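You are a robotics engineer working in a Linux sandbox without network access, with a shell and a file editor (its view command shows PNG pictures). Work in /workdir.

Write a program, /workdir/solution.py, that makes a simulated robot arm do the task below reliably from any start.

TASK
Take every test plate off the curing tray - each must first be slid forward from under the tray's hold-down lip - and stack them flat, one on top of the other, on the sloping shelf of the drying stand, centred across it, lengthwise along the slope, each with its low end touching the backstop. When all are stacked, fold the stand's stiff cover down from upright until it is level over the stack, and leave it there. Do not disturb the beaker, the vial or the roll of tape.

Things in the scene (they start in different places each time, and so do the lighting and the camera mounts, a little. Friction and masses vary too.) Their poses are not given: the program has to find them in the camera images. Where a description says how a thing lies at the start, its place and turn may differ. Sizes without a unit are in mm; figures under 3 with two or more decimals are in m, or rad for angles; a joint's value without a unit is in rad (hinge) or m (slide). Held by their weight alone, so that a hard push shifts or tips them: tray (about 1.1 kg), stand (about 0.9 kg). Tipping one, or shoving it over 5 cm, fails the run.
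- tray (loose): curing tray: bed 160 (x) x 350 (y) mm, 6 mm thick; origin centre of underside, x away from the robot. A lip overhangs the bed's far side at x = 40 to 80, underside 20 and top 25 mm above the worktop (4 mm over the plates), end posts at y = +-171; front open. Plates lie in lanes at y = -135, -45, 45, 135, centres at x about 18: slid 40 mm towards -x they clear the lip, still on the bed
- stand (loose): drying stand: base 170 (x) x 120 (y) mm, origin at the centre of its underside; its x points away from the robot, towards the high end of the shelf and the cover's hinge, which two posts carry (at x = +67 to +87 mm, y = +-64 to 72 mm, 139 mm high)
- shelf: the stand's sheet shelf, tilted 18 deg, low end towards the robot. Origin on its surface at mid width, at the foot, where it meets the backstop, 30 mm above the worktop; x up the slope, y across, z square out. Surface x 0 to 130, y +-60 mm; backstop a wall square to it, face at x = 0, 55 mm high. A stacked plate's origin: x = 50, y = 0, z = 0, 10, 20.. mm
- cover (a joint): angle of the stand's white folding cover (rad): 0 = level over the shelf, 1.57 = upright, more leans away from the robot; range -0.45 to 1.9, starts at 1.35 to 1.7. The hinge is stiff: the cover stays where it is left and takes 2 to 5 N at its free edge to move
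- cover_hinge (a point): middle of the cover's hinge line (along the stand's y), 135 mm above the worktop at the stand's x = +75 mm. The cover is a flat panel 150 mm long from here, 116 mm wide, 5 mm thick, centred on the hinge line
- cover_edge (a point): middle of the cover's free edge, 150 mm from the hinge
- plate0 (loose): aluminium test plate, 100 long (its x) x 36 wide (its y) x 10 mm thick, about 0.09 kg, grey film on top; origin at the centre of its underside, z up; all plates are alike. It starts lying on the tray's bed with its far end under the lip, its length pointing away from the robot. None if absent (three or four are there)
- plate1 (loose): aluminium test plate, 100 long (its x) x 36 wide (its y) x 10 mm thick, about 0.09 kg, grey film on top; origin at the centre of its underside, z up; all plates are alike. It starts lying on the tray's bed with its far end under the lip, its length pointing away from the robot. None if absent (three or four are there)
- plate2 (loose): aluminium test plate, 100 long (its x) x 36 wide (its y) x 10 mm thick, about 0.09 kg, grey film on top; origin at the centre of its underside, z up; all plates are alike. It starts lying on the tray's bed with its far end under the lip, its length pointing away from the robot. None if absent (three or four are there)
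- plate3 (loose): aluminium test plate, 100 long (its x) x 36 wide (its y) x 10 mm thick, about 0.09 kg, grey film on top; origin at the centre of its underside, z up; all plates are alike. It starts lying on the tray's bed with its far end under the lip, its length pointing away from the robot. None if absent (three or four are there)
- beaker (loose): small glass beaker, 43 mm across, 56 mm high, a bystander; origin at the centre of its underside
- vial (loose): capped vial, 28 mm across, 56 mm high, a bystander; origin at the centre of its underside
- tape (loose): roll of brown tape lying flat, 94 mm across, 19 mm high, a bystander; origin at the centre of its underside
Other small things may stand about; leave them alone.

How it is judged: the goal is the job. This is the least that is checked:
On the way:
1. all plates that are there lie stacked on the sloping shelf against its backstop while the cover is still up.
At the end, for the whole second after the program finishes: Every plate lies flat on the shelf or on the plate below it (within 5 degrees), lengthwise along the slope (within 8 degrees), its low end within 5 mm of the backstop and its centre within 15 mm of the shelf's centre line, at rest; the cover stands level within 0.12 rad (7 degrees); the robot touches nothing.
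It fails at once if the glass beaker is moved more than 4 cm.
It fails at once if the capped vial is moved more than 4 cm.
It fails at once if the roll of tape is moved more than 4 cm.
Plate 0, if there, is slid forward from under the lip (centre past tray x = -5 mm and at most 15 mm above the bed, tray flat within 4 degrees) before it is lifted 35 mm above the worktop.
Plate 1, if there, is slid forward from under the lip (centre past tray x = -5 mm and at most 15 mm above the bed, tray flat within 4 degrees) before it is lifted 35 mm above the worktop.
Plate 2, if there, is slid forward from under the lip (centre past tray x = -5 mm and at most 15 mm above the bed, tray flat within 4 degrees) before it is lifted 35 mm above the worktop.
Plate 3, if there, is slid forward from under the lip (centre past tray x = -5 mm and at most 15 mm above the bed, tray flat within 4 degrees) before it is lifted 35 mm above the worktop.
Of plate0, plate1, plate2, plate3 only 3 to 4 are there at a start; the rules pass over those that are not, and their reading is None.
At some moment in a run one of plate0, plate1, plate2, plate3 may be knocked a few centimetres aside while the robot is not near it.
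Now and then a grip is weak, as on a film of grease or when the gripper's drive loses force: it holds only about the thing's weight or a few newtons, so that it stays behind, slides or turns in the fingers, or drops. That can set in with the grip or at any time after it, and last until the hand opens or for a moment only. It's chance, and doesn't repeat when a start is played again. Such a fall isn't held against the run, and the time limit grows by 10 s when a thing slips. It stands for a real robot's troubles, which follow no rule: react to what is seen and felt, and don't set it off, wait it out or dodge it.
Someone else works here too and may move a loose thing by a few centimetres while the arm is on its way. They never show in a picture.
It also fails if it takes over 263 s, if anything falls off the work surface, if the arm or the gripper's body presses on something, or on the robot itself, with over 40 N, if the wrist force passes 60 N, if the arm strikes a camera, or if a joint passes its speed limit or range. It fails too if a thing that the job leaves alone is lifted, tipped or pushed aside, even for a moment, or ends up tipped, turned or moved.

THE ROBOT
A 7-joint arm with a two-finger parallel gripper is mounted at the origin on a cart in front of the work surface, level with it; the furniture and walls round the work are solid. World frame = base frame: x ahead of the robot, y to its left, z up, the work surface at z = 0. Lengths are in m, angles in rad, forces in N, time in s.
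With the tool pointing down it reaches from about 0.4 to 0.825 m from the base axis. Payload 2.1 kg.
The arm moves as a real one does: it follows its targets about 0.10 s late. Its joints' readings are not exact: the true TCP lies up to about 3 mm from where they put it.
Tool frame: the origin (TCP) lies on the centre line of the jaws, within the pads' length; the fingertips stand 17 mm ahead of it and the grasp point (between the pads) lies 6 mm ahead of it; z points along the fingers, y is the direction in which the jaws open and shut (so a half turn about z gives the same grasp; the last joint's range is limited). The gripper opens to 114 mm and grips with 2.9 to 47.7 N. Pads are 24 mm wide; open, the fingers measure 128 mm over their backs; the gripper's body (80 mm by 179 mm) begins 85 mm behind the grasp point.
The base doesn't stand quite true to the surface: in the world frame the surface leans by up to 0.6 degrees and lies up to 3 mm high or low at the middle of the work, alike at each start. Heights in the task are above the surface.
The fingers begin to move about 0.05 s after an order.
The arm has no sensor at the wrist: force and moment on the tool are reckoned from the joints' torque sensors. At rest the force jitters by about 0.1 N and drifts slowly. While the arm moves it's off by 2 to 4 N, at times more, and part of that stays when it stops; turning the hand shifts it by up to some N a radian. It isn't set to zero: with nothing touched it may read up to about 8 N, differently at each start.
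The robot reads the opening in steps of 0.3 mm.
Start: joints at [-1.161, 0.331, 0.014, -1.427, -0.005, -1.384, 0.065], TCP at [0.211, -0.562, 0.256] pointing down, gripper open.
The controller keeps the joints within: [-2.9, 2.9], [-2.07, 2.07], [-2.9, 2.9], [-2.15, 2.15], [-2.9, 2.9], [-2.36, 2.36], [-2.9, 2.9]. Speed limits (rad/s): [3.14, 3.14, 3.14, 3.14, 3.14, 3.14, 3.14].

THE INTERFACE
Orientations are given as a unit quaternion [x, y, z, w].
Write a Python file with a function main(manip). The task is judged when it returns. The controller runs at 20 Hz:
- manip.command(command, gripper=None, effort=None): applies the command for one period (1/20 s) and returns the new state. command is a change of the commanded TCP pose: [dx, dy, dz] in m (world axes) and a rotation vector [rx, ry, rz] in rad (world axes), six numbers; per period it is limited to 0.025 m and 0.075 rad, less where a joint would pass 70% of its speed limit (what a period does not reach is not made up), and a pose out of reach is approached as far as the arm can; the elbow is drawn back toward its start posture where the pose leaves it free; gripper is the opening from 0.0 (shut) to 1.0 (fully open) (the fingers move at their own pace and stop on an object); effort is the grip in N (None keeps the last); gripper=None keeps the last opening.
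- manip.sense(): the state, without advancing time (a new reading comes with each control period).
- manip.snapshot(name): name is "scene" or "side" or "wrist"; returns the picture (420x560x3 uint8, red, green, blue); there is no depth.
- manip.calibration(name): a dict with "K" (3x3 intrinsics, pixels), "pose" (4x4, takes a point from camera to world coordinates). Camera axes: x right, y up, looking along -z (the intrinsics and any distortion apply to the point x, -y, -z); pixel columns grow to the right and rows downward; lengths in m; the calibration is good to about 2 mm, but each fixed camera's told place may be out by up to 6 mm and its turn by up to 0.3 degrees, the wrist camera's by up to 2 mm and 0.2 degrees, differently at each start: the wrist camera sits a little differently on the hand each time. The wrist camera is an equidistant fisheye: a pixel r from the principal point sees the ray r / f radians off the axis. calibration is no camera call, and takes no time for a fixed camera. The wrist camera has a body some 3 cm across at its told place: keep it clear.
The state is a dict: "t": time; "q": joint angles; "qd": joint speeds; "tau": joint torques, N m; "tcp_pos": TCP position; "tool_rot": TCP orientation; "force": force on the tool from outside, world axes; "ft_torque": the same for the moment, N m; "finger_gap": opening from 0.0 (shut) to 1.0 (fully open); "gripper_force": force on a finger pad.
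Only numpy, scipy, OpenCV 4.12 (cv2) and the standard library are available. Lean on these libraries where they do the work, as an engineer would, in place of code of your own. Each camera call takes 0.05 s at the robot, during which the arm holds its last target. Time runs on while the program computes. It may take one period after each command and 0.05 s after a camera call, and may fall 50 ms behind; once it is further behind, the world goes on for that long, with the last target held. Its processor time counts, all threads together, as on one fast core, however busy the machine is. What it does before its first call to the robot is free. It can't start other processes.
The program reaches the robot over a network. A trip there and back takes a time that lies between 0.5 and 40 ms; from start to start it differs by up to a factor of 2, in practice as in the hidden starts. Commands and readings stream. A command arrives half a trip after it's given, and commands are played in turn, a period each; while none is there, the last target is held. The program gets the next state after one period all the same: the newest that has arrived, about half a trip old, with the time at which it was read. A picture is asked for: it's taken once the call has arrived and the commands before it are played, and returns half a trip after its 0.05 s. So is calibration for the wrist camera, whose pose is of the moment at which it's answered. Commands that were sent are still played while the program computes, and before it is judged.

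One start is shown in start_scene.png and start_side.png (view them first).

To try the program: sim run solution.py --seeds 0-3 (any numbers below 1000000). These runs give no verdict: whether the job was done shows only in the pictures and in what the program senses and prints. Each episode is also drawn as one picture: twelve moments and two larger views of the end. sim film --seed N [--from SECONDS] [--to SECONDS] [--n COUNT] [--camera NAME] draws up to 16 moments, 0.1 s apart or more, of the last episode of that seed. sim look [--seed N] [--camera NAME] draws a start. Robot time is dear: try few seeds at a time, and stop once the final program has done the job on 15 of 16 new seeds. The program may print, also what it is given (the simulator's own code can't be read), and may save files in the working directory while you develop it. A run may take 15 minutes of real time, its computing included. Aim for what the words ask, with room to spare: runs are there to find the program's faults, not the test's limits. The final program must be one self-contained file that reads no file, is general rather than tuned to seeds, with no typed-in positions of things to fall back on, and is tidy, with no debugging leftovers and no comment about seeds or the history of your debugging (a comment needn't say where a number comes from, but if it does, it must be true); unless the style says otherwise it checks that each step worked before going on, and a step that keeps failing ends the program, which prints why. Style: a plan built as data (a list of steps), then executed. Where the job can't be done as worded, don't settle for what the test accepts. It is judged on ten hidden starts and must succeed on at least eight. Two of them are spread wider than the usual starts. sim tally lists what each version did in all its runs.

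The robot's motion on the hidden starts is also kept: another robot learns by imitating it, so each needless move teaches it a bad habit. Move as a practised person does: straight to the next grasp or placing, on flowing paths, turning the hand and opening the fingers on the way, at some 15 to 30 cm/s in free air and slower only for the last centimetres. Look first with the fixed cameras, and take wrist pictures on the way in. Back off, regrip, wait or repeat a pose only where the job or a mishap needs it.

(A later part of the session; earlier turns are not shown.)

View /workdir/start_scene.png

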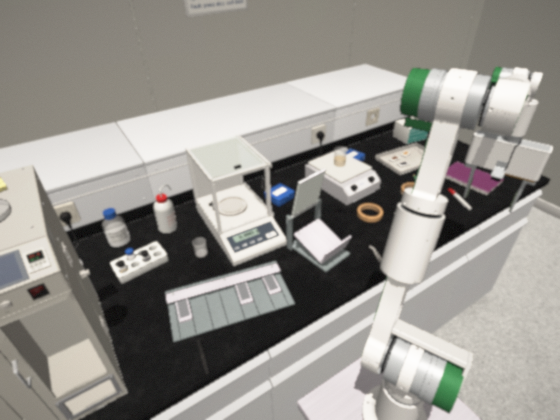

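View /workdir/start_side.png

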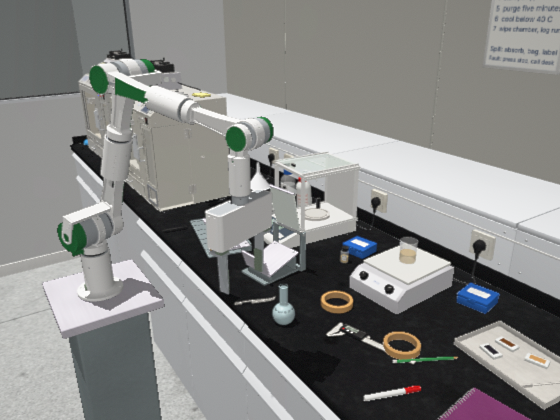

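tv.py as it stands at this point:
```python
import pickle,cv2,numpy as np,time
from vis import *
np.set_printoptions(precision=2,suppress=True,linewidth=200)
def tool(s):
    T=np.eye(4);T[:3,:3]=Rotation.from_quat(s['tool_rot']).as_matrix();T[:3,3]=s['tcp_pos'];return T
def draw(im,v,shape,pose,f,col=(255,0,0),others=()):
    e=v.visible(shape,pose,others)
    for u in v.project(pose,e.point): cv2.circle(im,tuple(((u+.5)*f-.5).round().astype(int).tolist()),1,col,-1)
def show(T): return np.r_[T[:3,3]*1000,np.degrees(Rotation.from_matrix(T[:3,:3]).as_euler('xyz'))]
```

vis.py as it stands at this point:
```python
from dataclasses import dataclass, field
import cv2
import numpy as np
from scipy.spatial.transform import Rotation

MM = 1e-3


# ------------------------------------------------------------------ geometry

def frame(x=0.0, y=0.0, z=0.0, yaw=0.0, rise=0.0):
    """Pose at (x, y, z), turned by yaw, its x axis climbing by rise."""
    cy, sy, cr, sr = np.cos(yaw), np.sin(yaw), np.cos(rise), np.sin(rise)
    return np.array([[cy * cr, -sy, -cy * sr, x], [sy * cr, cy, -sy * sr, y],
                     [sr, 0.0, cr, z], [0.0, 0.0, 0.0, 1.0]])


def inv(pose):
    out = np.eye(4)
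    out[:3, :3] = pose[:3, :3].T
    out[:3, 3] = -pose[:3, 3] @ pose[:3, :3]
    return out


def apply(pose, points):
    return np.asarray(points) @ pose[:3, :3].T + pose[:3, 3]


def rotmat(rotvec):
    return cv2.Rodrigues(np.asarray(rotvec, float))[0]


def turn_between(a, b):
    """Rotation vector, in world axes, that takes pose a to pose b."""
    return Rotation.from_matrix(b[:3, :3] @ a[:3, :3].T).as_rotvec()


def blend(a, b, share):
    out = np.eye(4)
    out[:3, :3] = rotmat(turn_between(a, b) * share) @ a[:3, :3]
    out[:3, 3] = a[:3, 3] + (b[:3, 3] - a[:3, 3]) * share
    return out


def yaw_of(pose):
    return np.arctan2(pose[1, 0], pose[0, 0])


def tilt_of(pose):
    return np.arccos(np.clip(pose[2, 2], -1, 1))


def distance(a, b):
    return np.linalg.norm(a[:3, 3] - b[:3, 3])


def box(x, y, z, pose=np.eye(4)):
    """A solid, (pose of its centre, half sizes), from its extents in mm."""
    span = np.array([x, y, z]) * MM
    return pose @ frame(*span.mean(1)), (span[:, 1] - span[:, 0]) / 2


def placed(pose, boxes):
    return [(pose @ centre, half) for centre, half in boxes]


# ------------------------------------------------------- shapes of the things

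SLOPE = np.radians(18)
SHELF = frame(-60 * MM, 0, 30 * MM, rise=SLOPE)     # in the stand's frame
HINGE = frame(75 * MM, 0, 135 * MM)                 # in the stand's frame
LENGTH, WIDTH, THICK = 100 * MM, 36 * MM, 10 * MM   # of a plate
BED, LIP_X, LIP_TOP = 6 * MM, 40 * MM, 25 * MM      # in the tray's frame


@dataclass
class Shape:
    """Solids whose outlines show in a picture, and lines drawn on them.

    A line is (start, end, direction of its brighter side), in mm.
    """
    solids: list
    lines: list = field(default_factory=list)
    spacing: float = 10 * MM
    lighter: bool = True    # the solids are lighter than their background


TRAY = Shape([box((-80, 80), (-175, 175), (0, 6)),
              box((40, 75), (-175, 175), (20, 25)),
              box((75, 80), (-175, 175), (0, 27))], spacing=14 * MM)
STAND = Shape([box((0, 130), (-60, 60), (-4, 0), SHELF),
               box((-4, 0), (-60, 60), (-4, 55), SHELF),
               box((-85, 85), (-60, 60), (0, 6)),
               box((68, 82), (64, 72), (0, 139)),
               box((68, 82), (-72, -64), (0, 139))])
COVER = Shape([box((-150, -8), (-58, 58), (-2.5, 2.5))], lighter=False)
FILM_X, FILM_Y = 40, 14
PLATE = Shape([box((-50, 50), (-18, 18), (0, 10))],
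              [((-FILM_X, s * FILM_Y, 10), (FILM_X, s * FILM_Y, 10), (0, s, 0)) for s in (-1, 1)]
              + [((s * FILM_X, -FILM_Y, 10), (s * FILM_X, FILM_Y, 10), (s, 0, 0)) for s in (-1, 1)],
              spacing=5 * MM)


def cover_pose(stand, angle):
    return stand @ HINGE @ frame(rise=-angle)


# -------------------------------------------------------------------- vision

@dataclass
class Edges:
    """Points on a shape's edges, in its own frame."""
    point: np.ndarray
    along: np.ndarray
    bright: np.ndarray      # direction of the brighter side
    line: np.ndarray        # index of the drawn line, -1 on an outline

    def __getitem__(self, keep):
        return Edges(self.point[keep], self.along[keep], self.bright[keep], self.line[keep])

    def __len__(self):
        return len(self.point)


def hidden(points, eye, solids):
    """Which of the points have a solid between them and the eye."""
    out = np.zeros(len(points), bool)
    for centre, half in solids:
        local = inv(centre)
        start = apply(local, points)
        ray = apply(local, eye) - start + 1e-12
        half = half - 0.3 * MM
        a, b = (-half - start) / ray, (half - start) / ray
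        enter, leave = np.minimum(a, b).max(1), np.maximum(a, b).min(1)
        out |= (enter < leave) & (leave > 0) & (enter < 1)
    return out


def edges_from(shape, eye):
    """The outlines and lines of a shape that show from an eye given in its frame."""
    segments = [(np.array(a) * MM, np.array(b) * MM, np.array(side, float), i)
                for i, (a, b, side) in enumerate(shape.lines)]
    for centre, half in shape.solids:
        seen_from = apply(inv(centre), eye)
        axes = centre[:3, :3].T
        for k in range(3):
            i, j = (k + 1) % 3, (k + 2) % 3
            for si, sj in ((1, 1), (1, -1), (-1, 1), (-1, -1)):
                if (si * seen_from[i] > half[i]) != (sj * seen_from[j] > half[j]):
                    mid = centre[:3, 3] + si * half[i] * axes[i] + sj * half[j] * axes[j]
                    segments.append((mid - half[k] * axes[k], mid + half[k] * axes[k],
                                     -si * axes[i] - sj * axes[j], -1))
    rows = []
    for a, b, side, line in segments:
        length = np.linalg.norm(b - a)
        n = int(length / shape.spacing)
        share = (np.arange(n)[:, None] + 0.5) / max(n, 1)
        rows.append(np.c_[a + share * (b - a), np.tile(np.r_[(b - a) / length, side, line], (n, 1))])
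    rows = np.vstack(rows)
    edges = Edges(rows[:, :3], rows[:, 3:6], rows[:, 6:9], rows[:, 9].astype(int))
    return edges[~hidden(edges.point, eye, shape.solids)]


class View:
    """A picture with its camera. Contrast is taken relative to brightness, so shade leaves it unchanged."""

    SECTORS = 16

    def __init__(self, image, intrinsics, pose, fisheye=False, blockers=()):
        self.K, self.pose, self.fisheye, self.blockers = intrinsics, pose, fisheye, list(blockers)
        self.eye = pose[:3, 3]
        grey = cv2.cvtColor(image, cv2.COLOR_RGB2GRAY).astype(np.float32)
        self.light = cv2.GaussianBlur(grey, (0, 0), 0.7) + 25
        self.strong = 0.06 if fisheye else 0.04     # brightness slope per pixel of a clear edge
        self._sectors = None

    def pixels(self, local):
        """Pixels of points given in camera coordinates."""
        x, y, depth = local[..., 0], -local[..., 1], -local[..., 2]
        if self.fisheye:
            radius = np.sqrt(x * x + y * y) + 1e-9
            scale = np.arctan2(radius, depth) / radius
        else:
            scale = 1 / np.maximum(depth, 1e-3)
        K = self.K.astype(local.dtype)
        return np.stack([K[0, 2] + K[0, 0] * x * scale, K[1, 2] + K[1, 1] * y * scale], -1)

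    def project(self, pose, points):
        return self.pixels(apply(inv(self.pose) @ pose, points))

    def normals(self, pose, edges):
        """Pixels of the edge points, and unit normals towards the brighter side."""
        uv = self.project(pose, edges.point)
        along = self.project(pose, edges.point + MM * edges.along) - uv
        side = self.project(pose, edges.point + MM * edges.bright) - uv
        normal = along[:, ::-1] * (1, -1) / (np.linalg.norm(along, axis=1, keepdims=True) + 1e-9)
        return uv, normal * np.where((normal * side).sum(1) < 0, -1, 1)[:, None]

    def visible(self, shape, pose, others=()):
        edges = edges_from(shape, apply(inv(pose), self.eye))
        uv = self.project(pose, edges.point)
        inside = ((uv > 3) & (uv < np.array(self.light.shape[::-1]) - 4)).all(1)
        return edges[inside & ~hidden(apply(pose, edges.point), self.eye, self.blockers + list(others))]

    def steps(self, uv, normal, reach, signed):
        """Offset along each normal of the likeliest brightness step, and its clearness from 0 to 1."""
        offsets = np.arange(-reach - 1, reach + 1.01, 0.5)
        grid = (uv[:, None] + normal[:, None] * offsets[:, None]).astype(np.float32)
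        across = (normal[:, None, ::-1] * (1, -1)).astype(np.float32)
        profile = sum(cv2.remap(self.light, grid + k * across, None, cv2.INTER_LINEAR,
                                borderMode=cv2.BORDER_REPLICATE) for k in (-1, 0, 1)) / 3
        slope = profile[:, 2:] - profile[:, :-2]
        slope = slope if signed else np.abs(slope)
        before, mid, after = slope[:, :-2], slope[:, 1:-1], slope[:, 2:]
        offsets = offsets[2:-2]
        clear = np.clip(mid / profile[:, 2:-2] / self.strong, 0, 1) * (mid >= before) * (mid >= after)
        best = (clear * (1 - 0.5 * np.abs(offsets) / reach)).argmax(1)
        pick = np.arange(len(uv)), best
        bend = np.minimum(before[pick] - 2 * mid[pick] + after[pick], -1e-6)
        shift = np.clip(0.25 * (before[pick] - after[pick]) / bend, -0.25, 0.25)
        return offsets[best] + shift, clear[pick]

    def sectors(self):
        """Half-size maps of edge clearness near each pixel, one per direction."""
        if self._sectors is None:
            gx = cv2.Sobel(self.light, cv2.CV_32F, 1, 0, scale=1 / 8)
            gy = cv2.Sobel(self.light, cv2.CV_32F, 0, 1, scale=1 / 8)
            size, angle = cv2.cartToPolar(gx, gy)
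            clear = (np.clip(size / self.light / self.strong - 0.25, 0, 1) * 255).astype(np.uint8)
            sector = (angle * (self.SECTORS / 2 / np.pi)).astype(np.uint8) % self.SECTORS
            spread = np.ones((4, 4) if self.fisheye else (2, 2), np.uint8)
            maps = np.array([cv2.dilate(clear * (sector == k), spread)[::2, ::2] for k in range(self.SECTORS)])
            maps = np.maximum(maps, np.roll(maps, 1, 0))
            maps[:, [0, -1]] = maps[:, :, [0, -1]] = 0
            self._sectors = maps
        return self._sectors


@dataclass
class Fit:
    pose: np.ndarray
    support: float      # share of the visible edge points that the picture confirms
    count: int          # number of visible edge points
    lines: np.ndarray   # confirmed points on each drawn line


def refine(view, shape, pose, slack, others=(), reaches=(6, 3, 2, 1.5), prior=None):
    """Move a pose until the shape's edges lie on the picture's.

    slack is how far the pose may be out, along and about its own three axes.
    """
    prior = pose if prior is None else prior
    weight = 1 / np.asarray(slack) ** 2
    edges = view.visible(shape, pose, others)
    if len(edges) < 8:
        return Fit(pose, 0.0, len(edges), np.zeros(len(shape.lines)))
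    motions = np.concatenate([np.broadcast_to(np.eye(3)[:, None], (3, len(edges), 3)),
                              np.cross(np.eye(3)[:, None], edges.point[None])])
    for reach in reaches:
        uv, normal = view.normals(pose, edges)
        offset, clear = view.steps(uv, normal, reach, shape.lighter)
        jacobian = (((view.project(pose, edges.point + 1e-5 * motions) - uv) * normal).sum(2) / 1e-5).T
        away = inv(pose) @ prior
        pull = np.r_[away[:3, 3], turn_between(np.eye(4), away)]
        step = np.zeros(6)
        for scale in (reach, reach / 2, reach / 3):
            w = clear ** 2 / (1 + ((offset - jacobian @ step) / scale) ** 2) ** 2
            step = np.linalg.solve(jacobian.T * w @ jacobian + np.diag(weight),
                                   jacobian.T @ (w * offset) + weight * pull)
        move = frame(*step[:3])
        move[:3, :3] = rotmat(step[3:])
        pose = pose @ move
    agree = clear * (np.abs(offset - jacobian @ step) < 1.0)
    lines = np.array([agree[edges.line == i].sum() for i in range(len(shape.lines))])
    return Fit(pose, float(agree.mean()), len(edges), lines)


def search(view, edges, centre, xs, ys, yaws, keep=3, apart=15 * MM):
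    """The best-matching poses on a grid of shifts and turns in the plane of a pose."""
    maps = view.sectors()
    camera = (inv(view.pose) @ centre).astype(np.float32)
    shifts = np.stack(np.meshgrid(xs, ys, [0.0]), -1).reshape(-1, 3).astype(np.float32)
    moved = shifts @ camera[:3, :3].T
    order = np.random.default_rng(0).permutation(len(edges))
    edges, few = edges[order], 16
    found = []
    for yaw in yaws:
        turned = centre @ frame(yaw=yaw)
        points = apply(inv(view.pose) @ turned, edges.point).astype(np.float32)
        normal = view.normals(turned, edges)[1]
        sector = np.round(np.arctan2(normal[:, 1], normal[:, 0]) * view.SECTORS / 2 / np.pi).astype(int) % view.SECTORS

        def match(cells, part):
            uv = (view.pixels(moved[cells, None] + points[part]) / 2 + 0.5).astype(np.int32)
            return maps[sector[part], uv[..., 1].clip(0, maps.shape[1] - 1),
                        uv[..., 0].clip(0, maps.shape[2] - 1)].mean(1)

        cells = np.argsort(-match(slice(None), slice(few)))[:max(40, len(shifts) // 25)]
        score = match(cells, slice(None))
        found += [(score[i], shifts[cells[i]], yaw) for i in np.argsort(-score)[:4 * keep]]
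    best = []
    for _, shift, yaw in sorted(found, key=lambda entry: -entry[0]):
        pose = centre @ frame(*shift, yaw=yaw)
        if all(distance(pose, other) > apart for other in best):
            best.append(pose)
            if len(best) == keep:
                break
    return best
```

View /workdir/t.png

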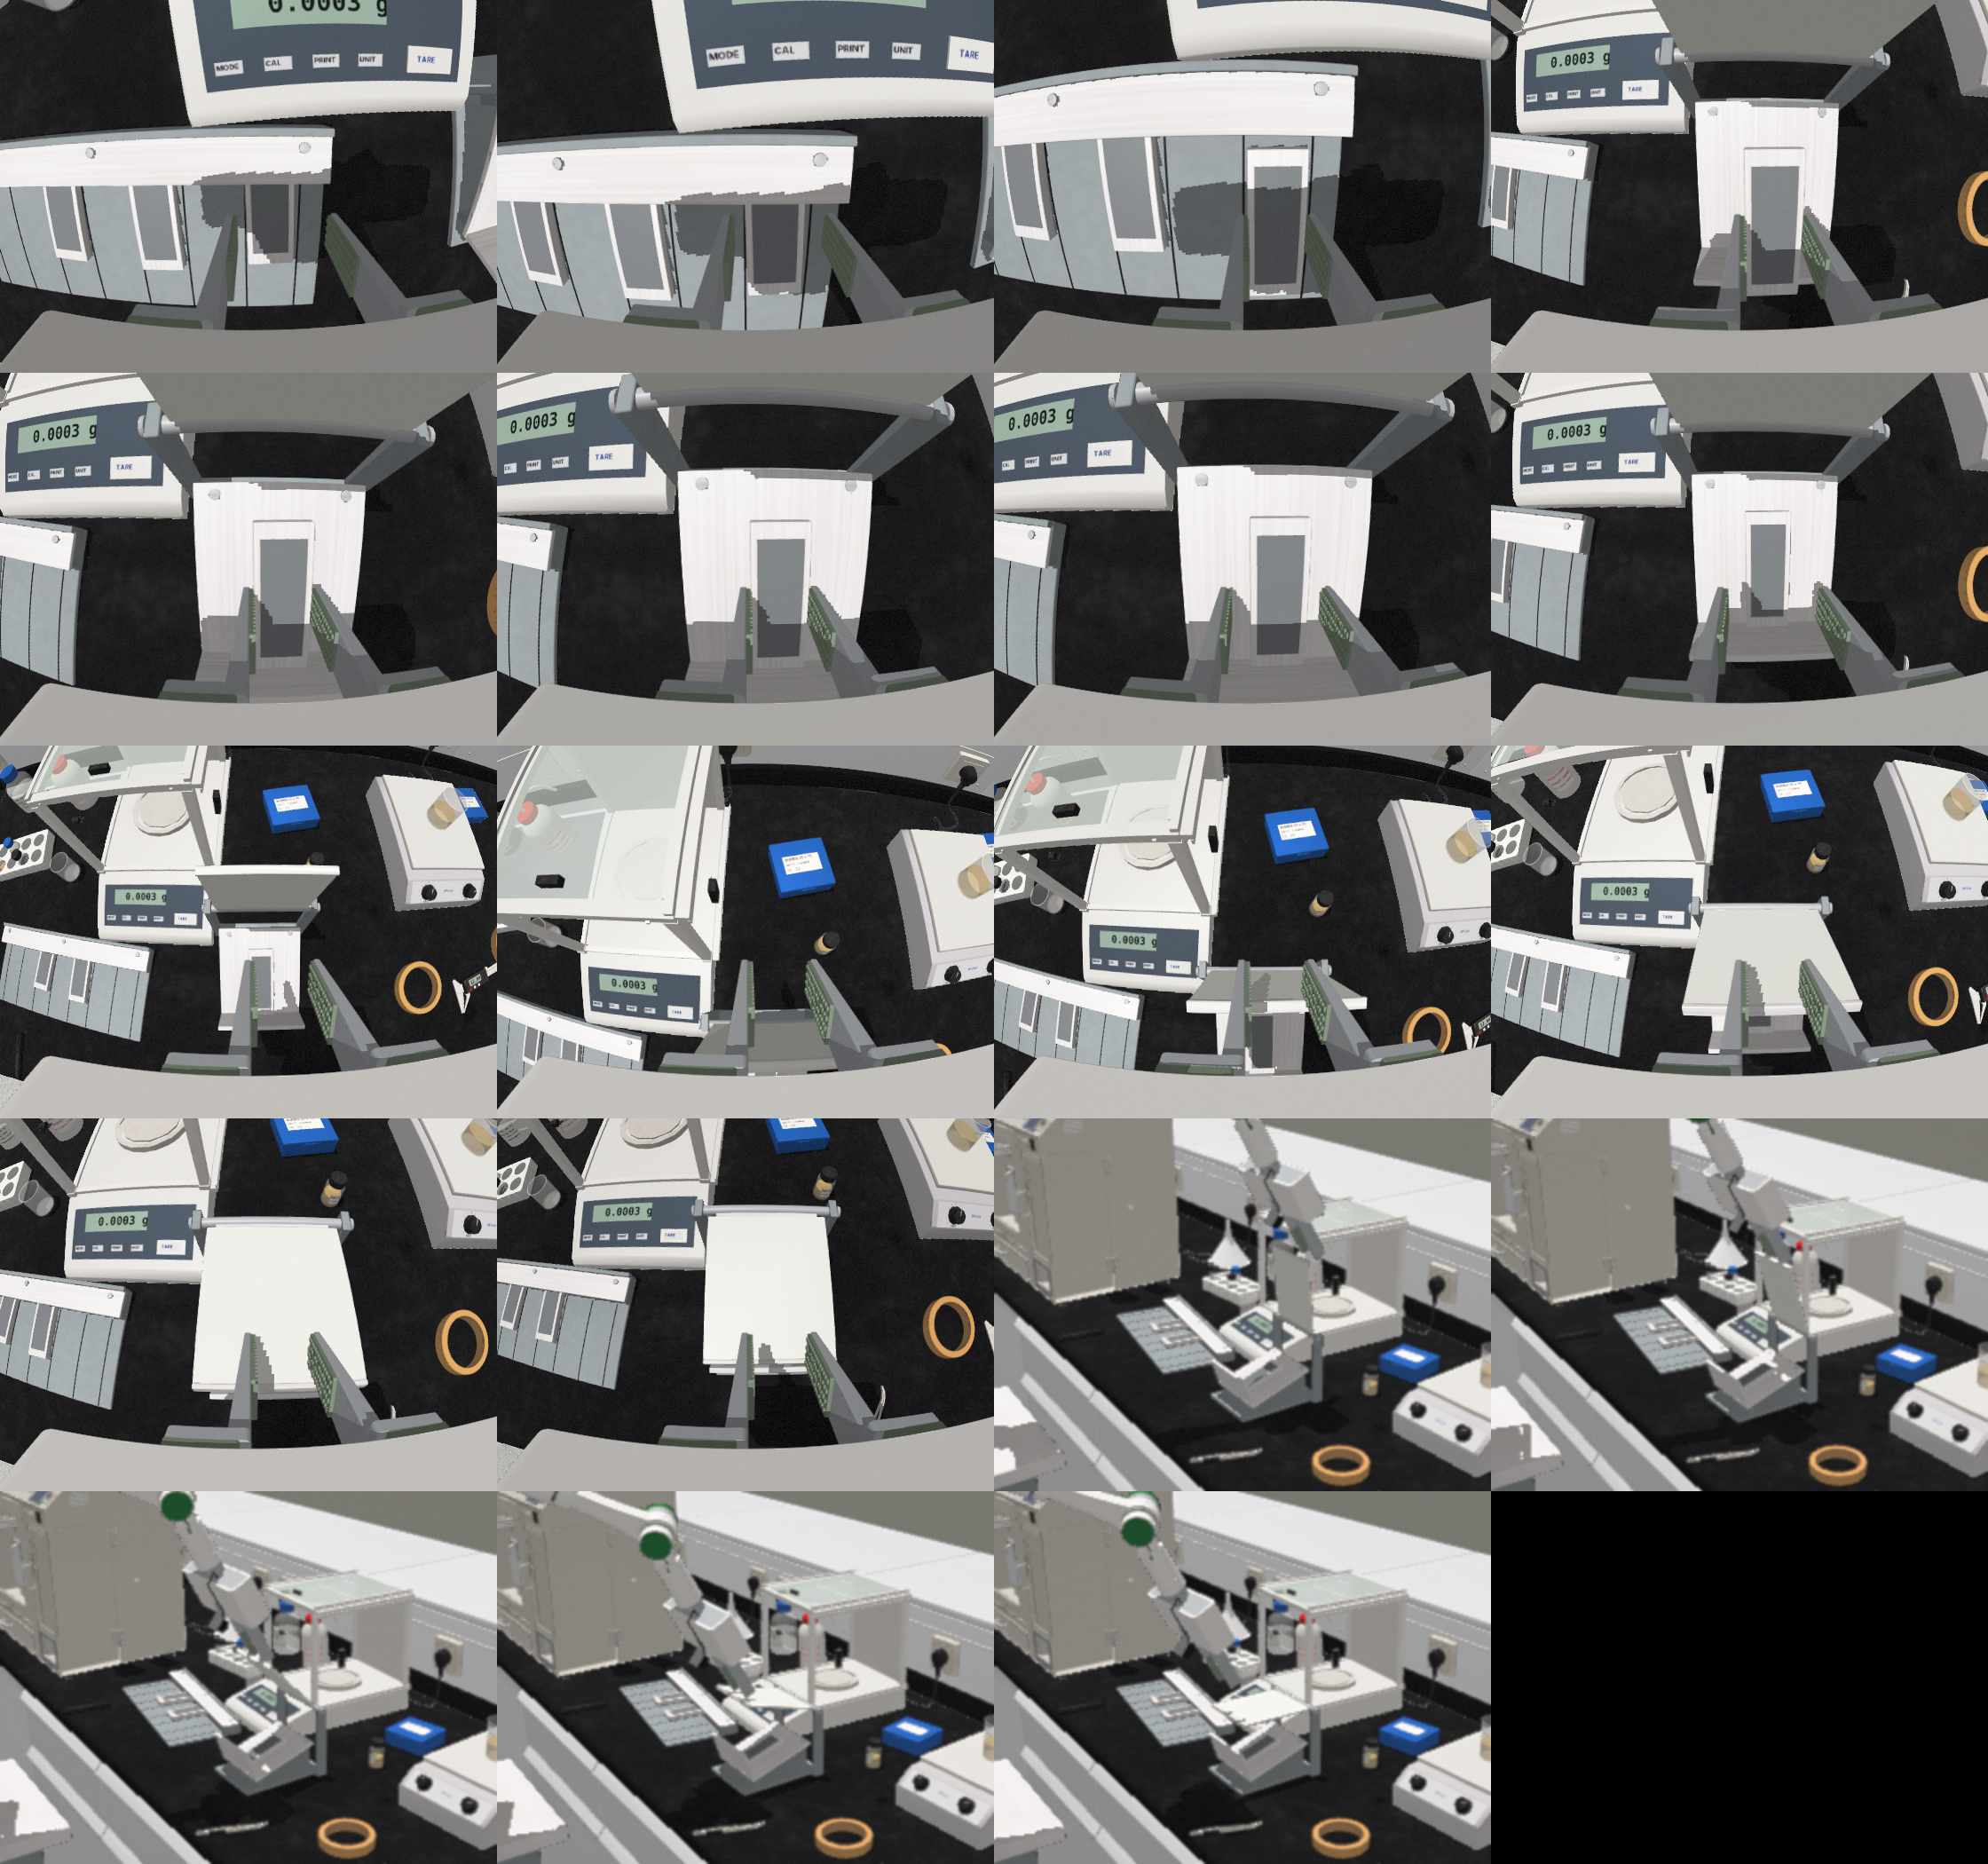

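```bash
cd /workdir; python3 - <<'E'
s=open('vis.py').read()
a=s.index('@dataclass\nclass Shape'); b=s.index('def cover_pose')
s=s[:a]+'''@dataclass
class Shape:
    """What a thing looks like: its solids' outlines or, if it has any, lines on it.

    A line is (start, end, direction of its brighter side), in mm.
    """
    solids: list
    lines: list = field(default_factory=list)
    spacing: float = 10 * MM
    lighter: bool = True    # it is known which side of each edge is brighter


def rectangle(x, y, z, outward):
    """Two long lines, then two short ones; brighter outside (1) or inside (-1)."""
    return ([((-x, s * y, z), (x, s * y, z), (0, s * outward, 0)) for s in (-1, 1)]
            + [((s * x, -y, z), (s * x, y, z), (s * outward, 0, 0)) for s in (-1, 1)])


TRAY = Shape([box((-80, 80), (-175, 175), (0, 6)),
              box((40, 80), (-175, 175), (20, 25)),
              box((76, 80), (-175, 175), (0, 25))], spacing=14 * MM)
STAND = Shape([box((0, 130), (-60, 60), (-2, 0), SHELF),
               box((-5, 0), (-60, 60), (-2, 55), SHELF),
               box((-85, 85), (-60, 60), (0, 6)),
               box((67, 81), (64, 72), (0, 139)),
               box((67, 81), (-72, -64), (0, 139))])
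COVER = Shape([box((-150, -8), (-58, 58), (-2.5, 2.5))], lighter=False)
PLATE = Shape([box((-50, 50), (-18, 18), (0, 10))],     # lines: the film's border, then the rim
              rectangle(40, 14, 10, 1) + rectangle(50, 18, 10, -1), spacing=4 * MM)


'''+s[b:]
s=s.replace("    for centre, half in shape.solids:\n        seen_from","    for centre, half in [] if shape.lines else shape.solids:\n        seen_from")
open('vis.py','w').write(s)
E
cat > v6.py <<'E'
from tv import *
log,pics=pickle.load(open('d/ex2.pkl','rb'))
W=[p for p in pics if p['n']=='wrist']
HE=inv(tool(W[3]['s2']))@W[3]['c']['pose']
TR=frame(.538,.182,0,np.radians(-7.84));ST=frame(.548,-.1826,0,.005);SH=ST@SHELF
H=np.diag([1.,-1,-1,1])@frame(0,0,-.018)
for p in W:
    sh=(p['s1']['t']-.05-p['s0']['t'])/(p['s1']['t']-p['s0']['t']);T=blend(tool(p['s0']),tool(p['s1']),sh)
    v=View(p['im'],p['c']['K'],T@HE,True)
    sl=[.02,.02,.005,.01,.01,.1]
    if p['tag'] in('pre','down','closed','slid'):
        f=refine(v,TRAY,TR,sl);B=f.pose;o=placed(B,TRAY.solids);g=T@H if p['tag']=='slid' else TR@frame(.018,-.135,.006)
    else:
        f=refine(v,STAND,ST,sl);B=f.pose@SHELF;o=[];g=T@H if p['tag'] in('hover','low','landed','backed') else B@frame(.05)
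    g=search(v,v.visible(PLATE,g,o),g,np.arange(-.01,.01,.001),np.arange(-.006,.006,.001),[-.03,0,.03],1)[0]
    q=refine(v,PLATE,g,[.01,.01,.005,.02,.05,.1],o)
    print(p['tag'],show(f.pose),round(f.support,2),'rel',show(inv(B)@q.pose),'hand',show(inv(T@np.diag([1.,-1,-1,1]))@q.pose),round(q.support,2),q.lines.round())
import glob
fs=sorted(glob.glob('d/cap_*'),key=lambda f:int(f.split('_')[1]));ims=[]
for f in fs:
    d=pickle.load(open(f,'rb'));v=View(d['scene'],d['scene_c']['K'],d['scene_c']['pose']);t0=time.time()
    im=cv2.resize(d['scene'],None,fx=2,fy=2,interpolation=cv2.INTER_CUBIC)
    for S in(TRAY,STAND):
        F=[]
        for y in(-.25,.25):
            g=frame(.6,y)
            for c in search(v,v.visible(S,g),g,np.arange(-.22,.22,.006),np.arange(-.26,.26,.006),np.arange(-.6,.61,.06),4):
                F.append(refine(v,S,c,[.02,.02,.001,.002,.002,.1],reaches=(3,2,1.5)))
        F.sort(key=lambda f:-f.support)
        print(show(F[0].pose)[[0,1,5]],round(F[0].support,2),[round(f.support,2) for f in F if distance(f.pose,F[0].pose)>.02][:1],end=' | ')
        draw(im,v,S,F[0].pose,2)
        if S is TRAY:
            o=placed(F[0].pose,TRAY.solids)
            print(np.array([refine(v,PLATE,F[0].pose@frame(.018,y,.006),[.005,.005,1e-4,1e-3,1e-3,.05],o,reaches=(2,1.5,1.5)).support for y in(-.135,-.045,.045,.135)]),end='')
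    print(round(time.time()-t0,2));ims.append(im[260:720,200:780])
cv2.imwrite('t.png',np.vstack([np.hstack(ims[i:i+3]) for i in range(0,12,3)])[:,:,::-1])
E
python3 v6.py
```

View /workdir/t.png

```text
pre [537.26 181.72  -0.36   0.34   0.14  -7.84] 0.68 rel [  21.1  -132.65    5.84   -0.42    0.34    1.62] hand [  4.23   4.77 -60.77   0.04   0.48   2.06] 0.89 [14. 14.  6.  0. 16. 17.  4.  0.]
down [537.3  181.63  -0.57   0.39   0.15  -7.86] 0.53 rel [  21.32 -132.56    6.78   -0.37   -0.25    1.47] hand [  4.69   2.29 -17.04   0.15  -0.25   1.53] 0.85 [14. 14.  7.  0. 16. 12.  4.  0.]
closed [537.25 181.65  -0.67   0.31   0.22  -7.83] 0.51 rel [  19.35 -135.73    4.74   -0.38   -1.95    0.99] hand [  1.05  -1.32 -20.58   0.    -1.67   1.08] 0.95 [14. 14.  7.  0. 17. 17.  5.  0.]
slid [538.02 182.46   0.85   0.33  -0.23  -7.81] 0.95 rel [ -19.51 -135.27    5.03   -0.35    0.48    0.69] hand [  3.07  -1.02 -18.73   0.05   0.27   0.67] 0.88 [20. 20.  7.  7. 24. 14.  6.  9.]
hover [ 548.41 -183.19   -1.28    0.08    0.22    0.43] 0.47 rel [52.98  2.3  69.09  0.08  0.42  0.13] hand [  3.12  -0.94 -18.65   0.22   0.15   0.62] 0.78 [20. 20.  7.  7. 13. 10.  9.  9.]
low [ 549.6  -183.13   -1.9    -0.05   -0.47    0.41] 0.35 rel [57.69  0.82 24.09  0.17  1.16  0.53] hand [  2.87  -0.95 -18.87   0.18   0.72   0.66] 0.71 [20. 20.  7.  7. 10. 11.  2.  9.]
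landed [ 549.09 -183.11   -1.64    0.22    0.15    0.42] 0.41 rel [57.35 -0.41 -0.17 -0.14  0.47  0.53] hand [  2.95  -0.93 -18.59   0.2    0.72   0.7 ] 0.64 [20. 19.  7.  7.  7.  8.  1.  9.]
backed [ 549.38 -183.15   -1.72    0.14    0.06    0.35] 0.39 rel [49.63 -1.69  0.07 -0.13  0.37  0.54] hand [  3.02  -0.95 -18.51   0.22   0.62   0.69] 0.63 [20. 20.  7.  7.  7.  6.  2.  9.]
open [ 549.53 -183.16   -1.79    0.18   -0.04    0.42] 0.43 rel [49.53 -1.6   0.04  0.02  0.6   0.37] hand [  5.26  -2.5  -18.37   0.29   0.57   0.59] 0.63 [20. 20.  7.  7.  2.  9.  3.  9.]
off [ 548.67 -183.12   -0.83   -0.06   -0.05    0.58] 0.46 rel [49.55 -1.89 -2.54  0.08  1.13  0.22] hand [  0.39  -2.44 -85.02   0.19   1.19   0.65] 0.72 [20. 20.  7.  7. 13.  8.  5.  9.]
top [ 548.8  -183.26    0.32   -0.12   -0.44    0.5 ] 0.56 rel [49.84 -1.2  -1.84  0.02 -1.12  0.17] hand [-115.19    4.52 -252.95    0.52    8.91    0.95] 0.55 [20.  2.  5.  7. 19.  0.  5.  8.]
behind [ 550.22 -181.5     1.38    0.04   -0.29   -0.27] 0.24 rel [57.74  0.31  0.16  0.   -0.06  0.18] hand [-213.31    0.92 -153.28   -0.14   10.35   -0.23] 0.13 [ 0.  0.  0.  0.  0. 12.  0.  2.]
fold [ 549.95 -183.89    1.85   -0.03   -0.45    1.48] 0.26 rel [43.74 -1.58 -1.55  0.12 -0.07 -0.43] hand [-172.69   -3.88 -182.95    0.64   10.25    0.75] 0.59 [20. 17.  7.  7.  7.  6.  9.  0.]
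fold [ 543.34 -183.47   -1.08   -0.17   -0.09    0.71] 0.27 rel [49.74  7.07 -2.    0.07 -1.42 -0.27] hand [-102.97    6.27 -184.87    0.16    9.16    0.37] 0.26 [ 1. 18.  5.  3.  0.  0.  5.  0.]
fold [ 546.83 -183.13   -0.12    0.07   -0.02    0.92] 0.14 rel [41.8   6.73 -0.14  0.02 -0.07 -0.74] hand [ -45.94    6.2  -148.64    0.35   10.66    0.04] 0.14 [ 0. 11.  1.  0.  0.  0.  4.  0.]
end [ 543.72 -183.36    1.12   -0.12   -0.15    0.81] 0.23 rel [41.43 -3.73 -0.04 -0.05  0.01  1.  ] hand [ -36.6    -3.9  -178.06    0.35   10.61    1.75] 0.14 [0. 0. 0. 0. 0. 9. 7. 0.]
[533.86 179.59  -9.05] 0.87 [0.76] | [0.69 0.72 0.74 0.35][ 538.58 -179.73    1.41] 0.72 [0.43] | 0.38
[ 482.96 -128.19    5.19] 0.95 [0.83] | [0.38 0.56 0.15 0.67][543.76 209.52  -2.22] 0.77 [0.52] | 0.34
[511.38 189.7   -7.37] 0.92 [0.75] | [0.76 0.81 0.37 0.53][ 467.43 -176.62  -12.78] 0.81 [0.42] | 0.35
[ 459.72 -101.98    5.68] 0.97 [0.84] | [0.56 0.2  0.62 0.59][618.63 211.62  -9.57] 0.55 [0.4] | 0.36
[483.81 -88.55   7.62] 0.95 [0.74] | [0.54 0.16 0.6  0.76][547.29 312.01 -12.64] 0.64 [0.4] | 0.37
[502.79 170.56  -6.11] 1.0 [0.85] | [0.64 0.69 0.65 0.39][ 464.61 -148.05   -3.02] 0.83 [0.37] | 0.38
[ 495.59 -138.29    1.48] 0.89 [0.75] | [0.55 0.58 0.22 0.61][599.14 230.09  -5.8 ] 0.71 [0.47] | 0.38
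[430.92  87.83  -4.06] 0.92 [0.73] | [0.69 0.62 0.61 0.8 ][ 617.26 -210.09   -5.37] 0.74 [0.39] | 0.38
[508.44 145.74  -7.66] 0.87 [0.68] | [0.59 0.79 0.74 0.78][ 502.15 -170.13    2.03] 0.74 [0.39] | 0.34
[496.07  99.84 -14.62] 0.96 [0.86] | [0.71 0.72 0.67 0.78][ 465.06 -183.83   -9.62] 0.83 [0.38] | 0.38
[436.78 -79.98   8.44] 0.84 [0.76] | [0.54 0.58 0.59 0.7 ][607.52 223.53  -4.69] 0.62 [0.42] | 0.36
[502.61 190.27  -8.  ] 0.99 [0.56] | [0.61 0.61 0.69 0.73][ 489.89 -187.12   -9.95] 0.81 [0.38] | 0.39
```

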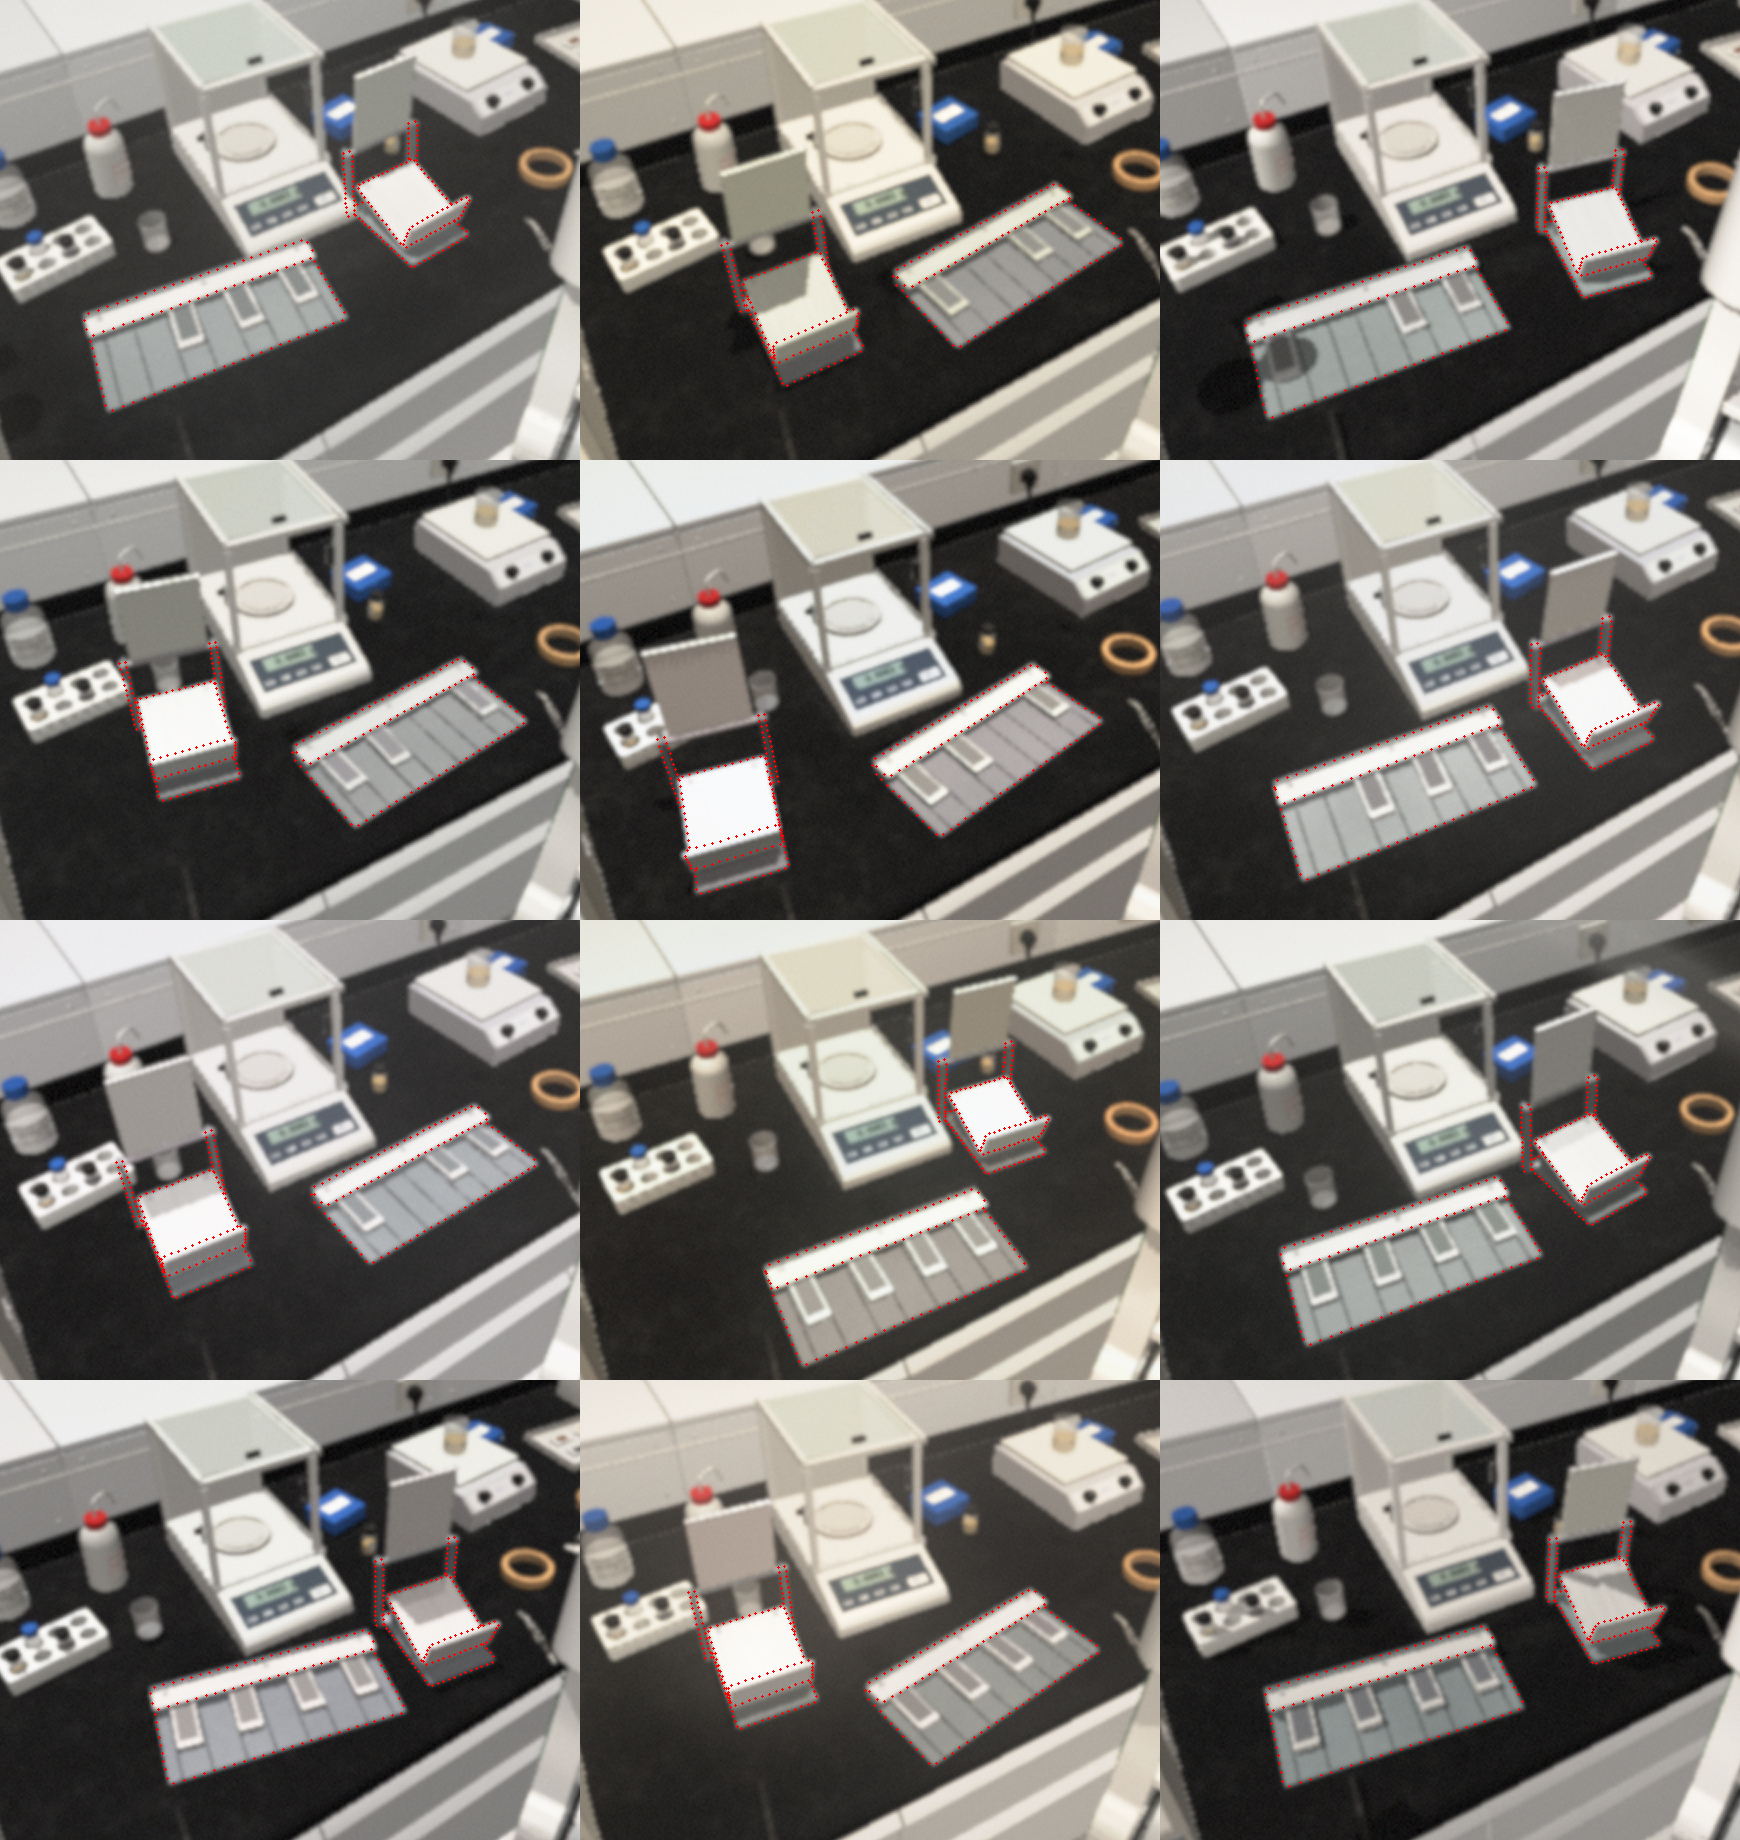

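```bash
cd /workdir; cat > v7.py <<'E'
from tv import *
from scipy.optimize import least_squares
import glob
S=[l[2] for f in('ex1','ex2') for l in pickle.load(open('d/%s.pkl'%f,'rb'))[0]]
T=np.array([tool(s) for s in S]);q=np.array([s['q'] for s in S])
def d(p): return np.linalg.norm(T[:,:3,3]-p[0]*T[:,:3,2]-[0,0,p[1]],axis=1)
r=least_squares(lambda p:d(p)-np.sqrt(p[2]**2+p[3]**2+2*p[2]*p[3]*np.cos(q[:,3])),[.35,.3,.45,.4])
print(r.x*1000,np.abs(r.fun).max()*1000)
p=r.x
for a in(2.0,2.1,2.13,2.15):print(a,np.sqrt(p[2]**2+p[3]**2+2*p[2]*p[3]*np.cos(a)))
for R in(.42,.44,.46,.48,.5,.55):
    print(R,[round(np.hypot(R-p[0]*np.sin(t),z+p[0]*np.cos(t)-p[1]),3) for z,t in((.025,0),(.062,.314),(.12,.314),(.16,.5),(.16,.2),(.3,.5))])
fs=sorted(glob.glob('d/cap_*'),key=lambda f:int(f.split('_')[1]))
D=[pickle.load(open(f,'rb')) for f in fs]
ims=[cv2.resize(np.hstack([d['wrist'][230:310,185:235],d['wrist'][230:310,400:450]]),None,fx=4,fy=4,interpolation=cv2.INTER_CUBIC) for d in D]
for im in ims: im[::40,:]=(255,0,0);im[:,::40]=(255,0,0)
top=np.vstack([np.hstack(ims[i:i+4]) for i in(0,4,8)])
log,pics=pickle.load(open('d/ex2.pkl','rb'))
W=[p for p in pics if p['n']=='wrist'];HE=inv(tool(W[3]['s2']))@W[3]['c']['pose'];o=[]
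for p in(W[0],W[4]):
    g=p['s1']['finger_gap']*57
    v=View(p['im'],p['c']['K'],HE,True);im=cv2.resize(p['im'][210:,80:480],None,fx=2,fy=2)
    B=[box((-40,40),(-90,90),(-200,-79))]
    for s in(-1,1): B+=[box((-12,12),sorted((s*g,s*(g+7))),(-28,17)),box((-15,15),sorted((s*g,s*(g+14))),(-79,-28))]
    for b in B:
        e=edges_from(Shape([b],spacing=.002),v.eye)
        for u in v.project(np.eye(4),e.point): cv2.circle(im,tuple(((u-(80,210))*2).astype(int).tolist()),1,(255,0,0),-1)
    o.append(im)
cv2.imwrite('t.png',np.vstack([top,np.hstack(o)])[:,:,::-1])
E
python3 v7.py
```

View /workdir/t.png

```text
[264.   155.23 470.4  470.4 ] 14.693392561414885
2.0 0.5083214986116567
2.1 0.46811952861038075
2.13 0.45582612607371853
2.15 0.4475733754902184
0.42 [np.float64(0.441), np.float64(0.373), np.float64(0.401), np.float64(0.377), np.float64(0.452), np.float64(0.477)]
0.44 [np.float64(0.46), np.float64(0.392), np.float64(0.418), np.float64(0.393), np.float64(0.469), np.float64(0.49)]
0.46 [np.float64(0.479), np.float64(0.41), np.float64(0.436), np.float64(0.409), np.float64(0.485), np.float64(0.503)]
0.48 [np.float64(0.498), np.float64(0.429), np.float64(0.453), np.float64(0.425), np.float64(0.502), np.float64(0.516)]
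0.5 [np.float64(0.518), np.float64(0.447), np.float64(0.471), np.float64(0.442), np.float64(0.519), np.float64(0.53)]
0.55 [np.float64(0.566), np.float64(0.494), np.float64(0.516), np.float64(0.485), np.float64(0.563), np.float64(0.567)]
```

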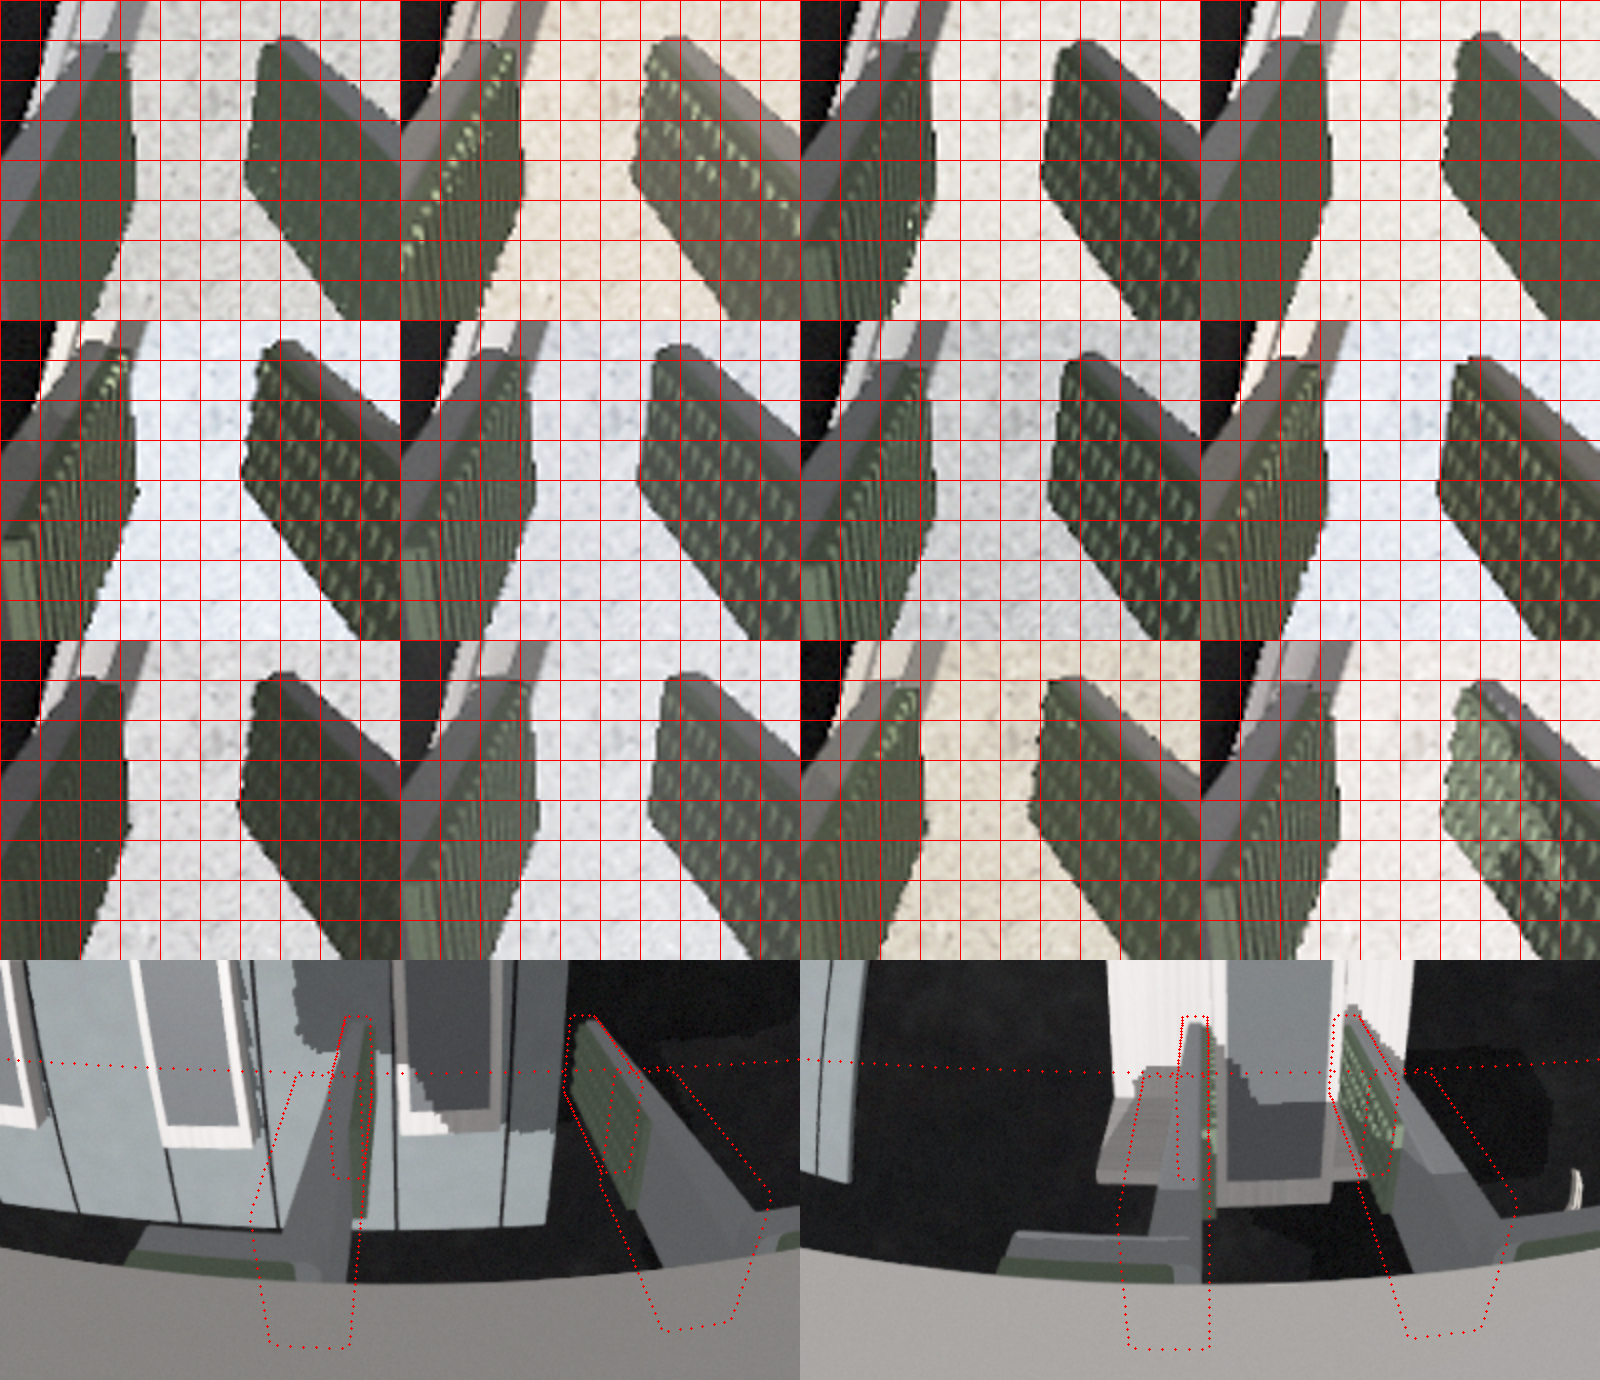

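```bash
cd /workdir; cat > v8.py <<'E'
from tv import *
import itertools
S=[l[2] for f in('ex1','ex2') for l in pickle.load(open('d/%s.pkl'%f,'rb'))[0]]
T=np.array([tool(s) for s in S]);q=np.array([s['q'] for s in S])
best=[]
for sg in itertools.product((1,-1),repeat=7):
    R=Rotation.identity(len(q));Rs=[R]
    for i in range(7): R=R*Rotation.from_rotvec(np.outer(q[:,i]*sg[i],np.eye(3)[2 if i%2==0 else 1]));Rs.append(R)
    E=R.inv()*Rotation.from_matrix(T[:,:3,:3]);best.append(((E*E.mean().inv()).magnitude().max(),sg,Rs,E.mean()))
best.sort(key=lambda b:b[0]);e,sg,Rs,E=best[0];print(e,sg,E.as_euler('xyz'))
cols=[(0,2),(1,0),(1,1),(2,0),(2,2),(3,0),(3,1),(4,0),(4,2),(5,0),(5,1),(6,0),(6,2),(7,0),(7,1)]
A=np.stack([Rs[i].as_matrix()[:,:,k].ravel() for i,k in cols],1)
x=np.linalg.lstsq(A,T[:,:3,3].ravel(),rcond=None)[0]
print(dict(zip(cols,(x*1000).round(1).tolist())),np.abs(A@x-T[:,:3,3].ravel()).max()*1000)
E
python3 v8.py
```

```text
7.280361812391619e-16 (1, 1, 1, -1, 1, -1, 1) [0.   0.   3.14]
{(0, 2): 213.6, (1, 0): -0.0, (1, 1): 66.4, (2, 0): -0.0, (2, 2): 475.0, (3, 0): 0.0, (3, 1): -67.3, (4, 0): -0.0, (4, 2): 451.5, (5, 0): 0.0, (5, 1): -36.1, (6, 0): 0.0, (6, 2): 323.2, (7, 0): -0.0, (7, 1): 0.0} 9.020562075079397e-13
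```

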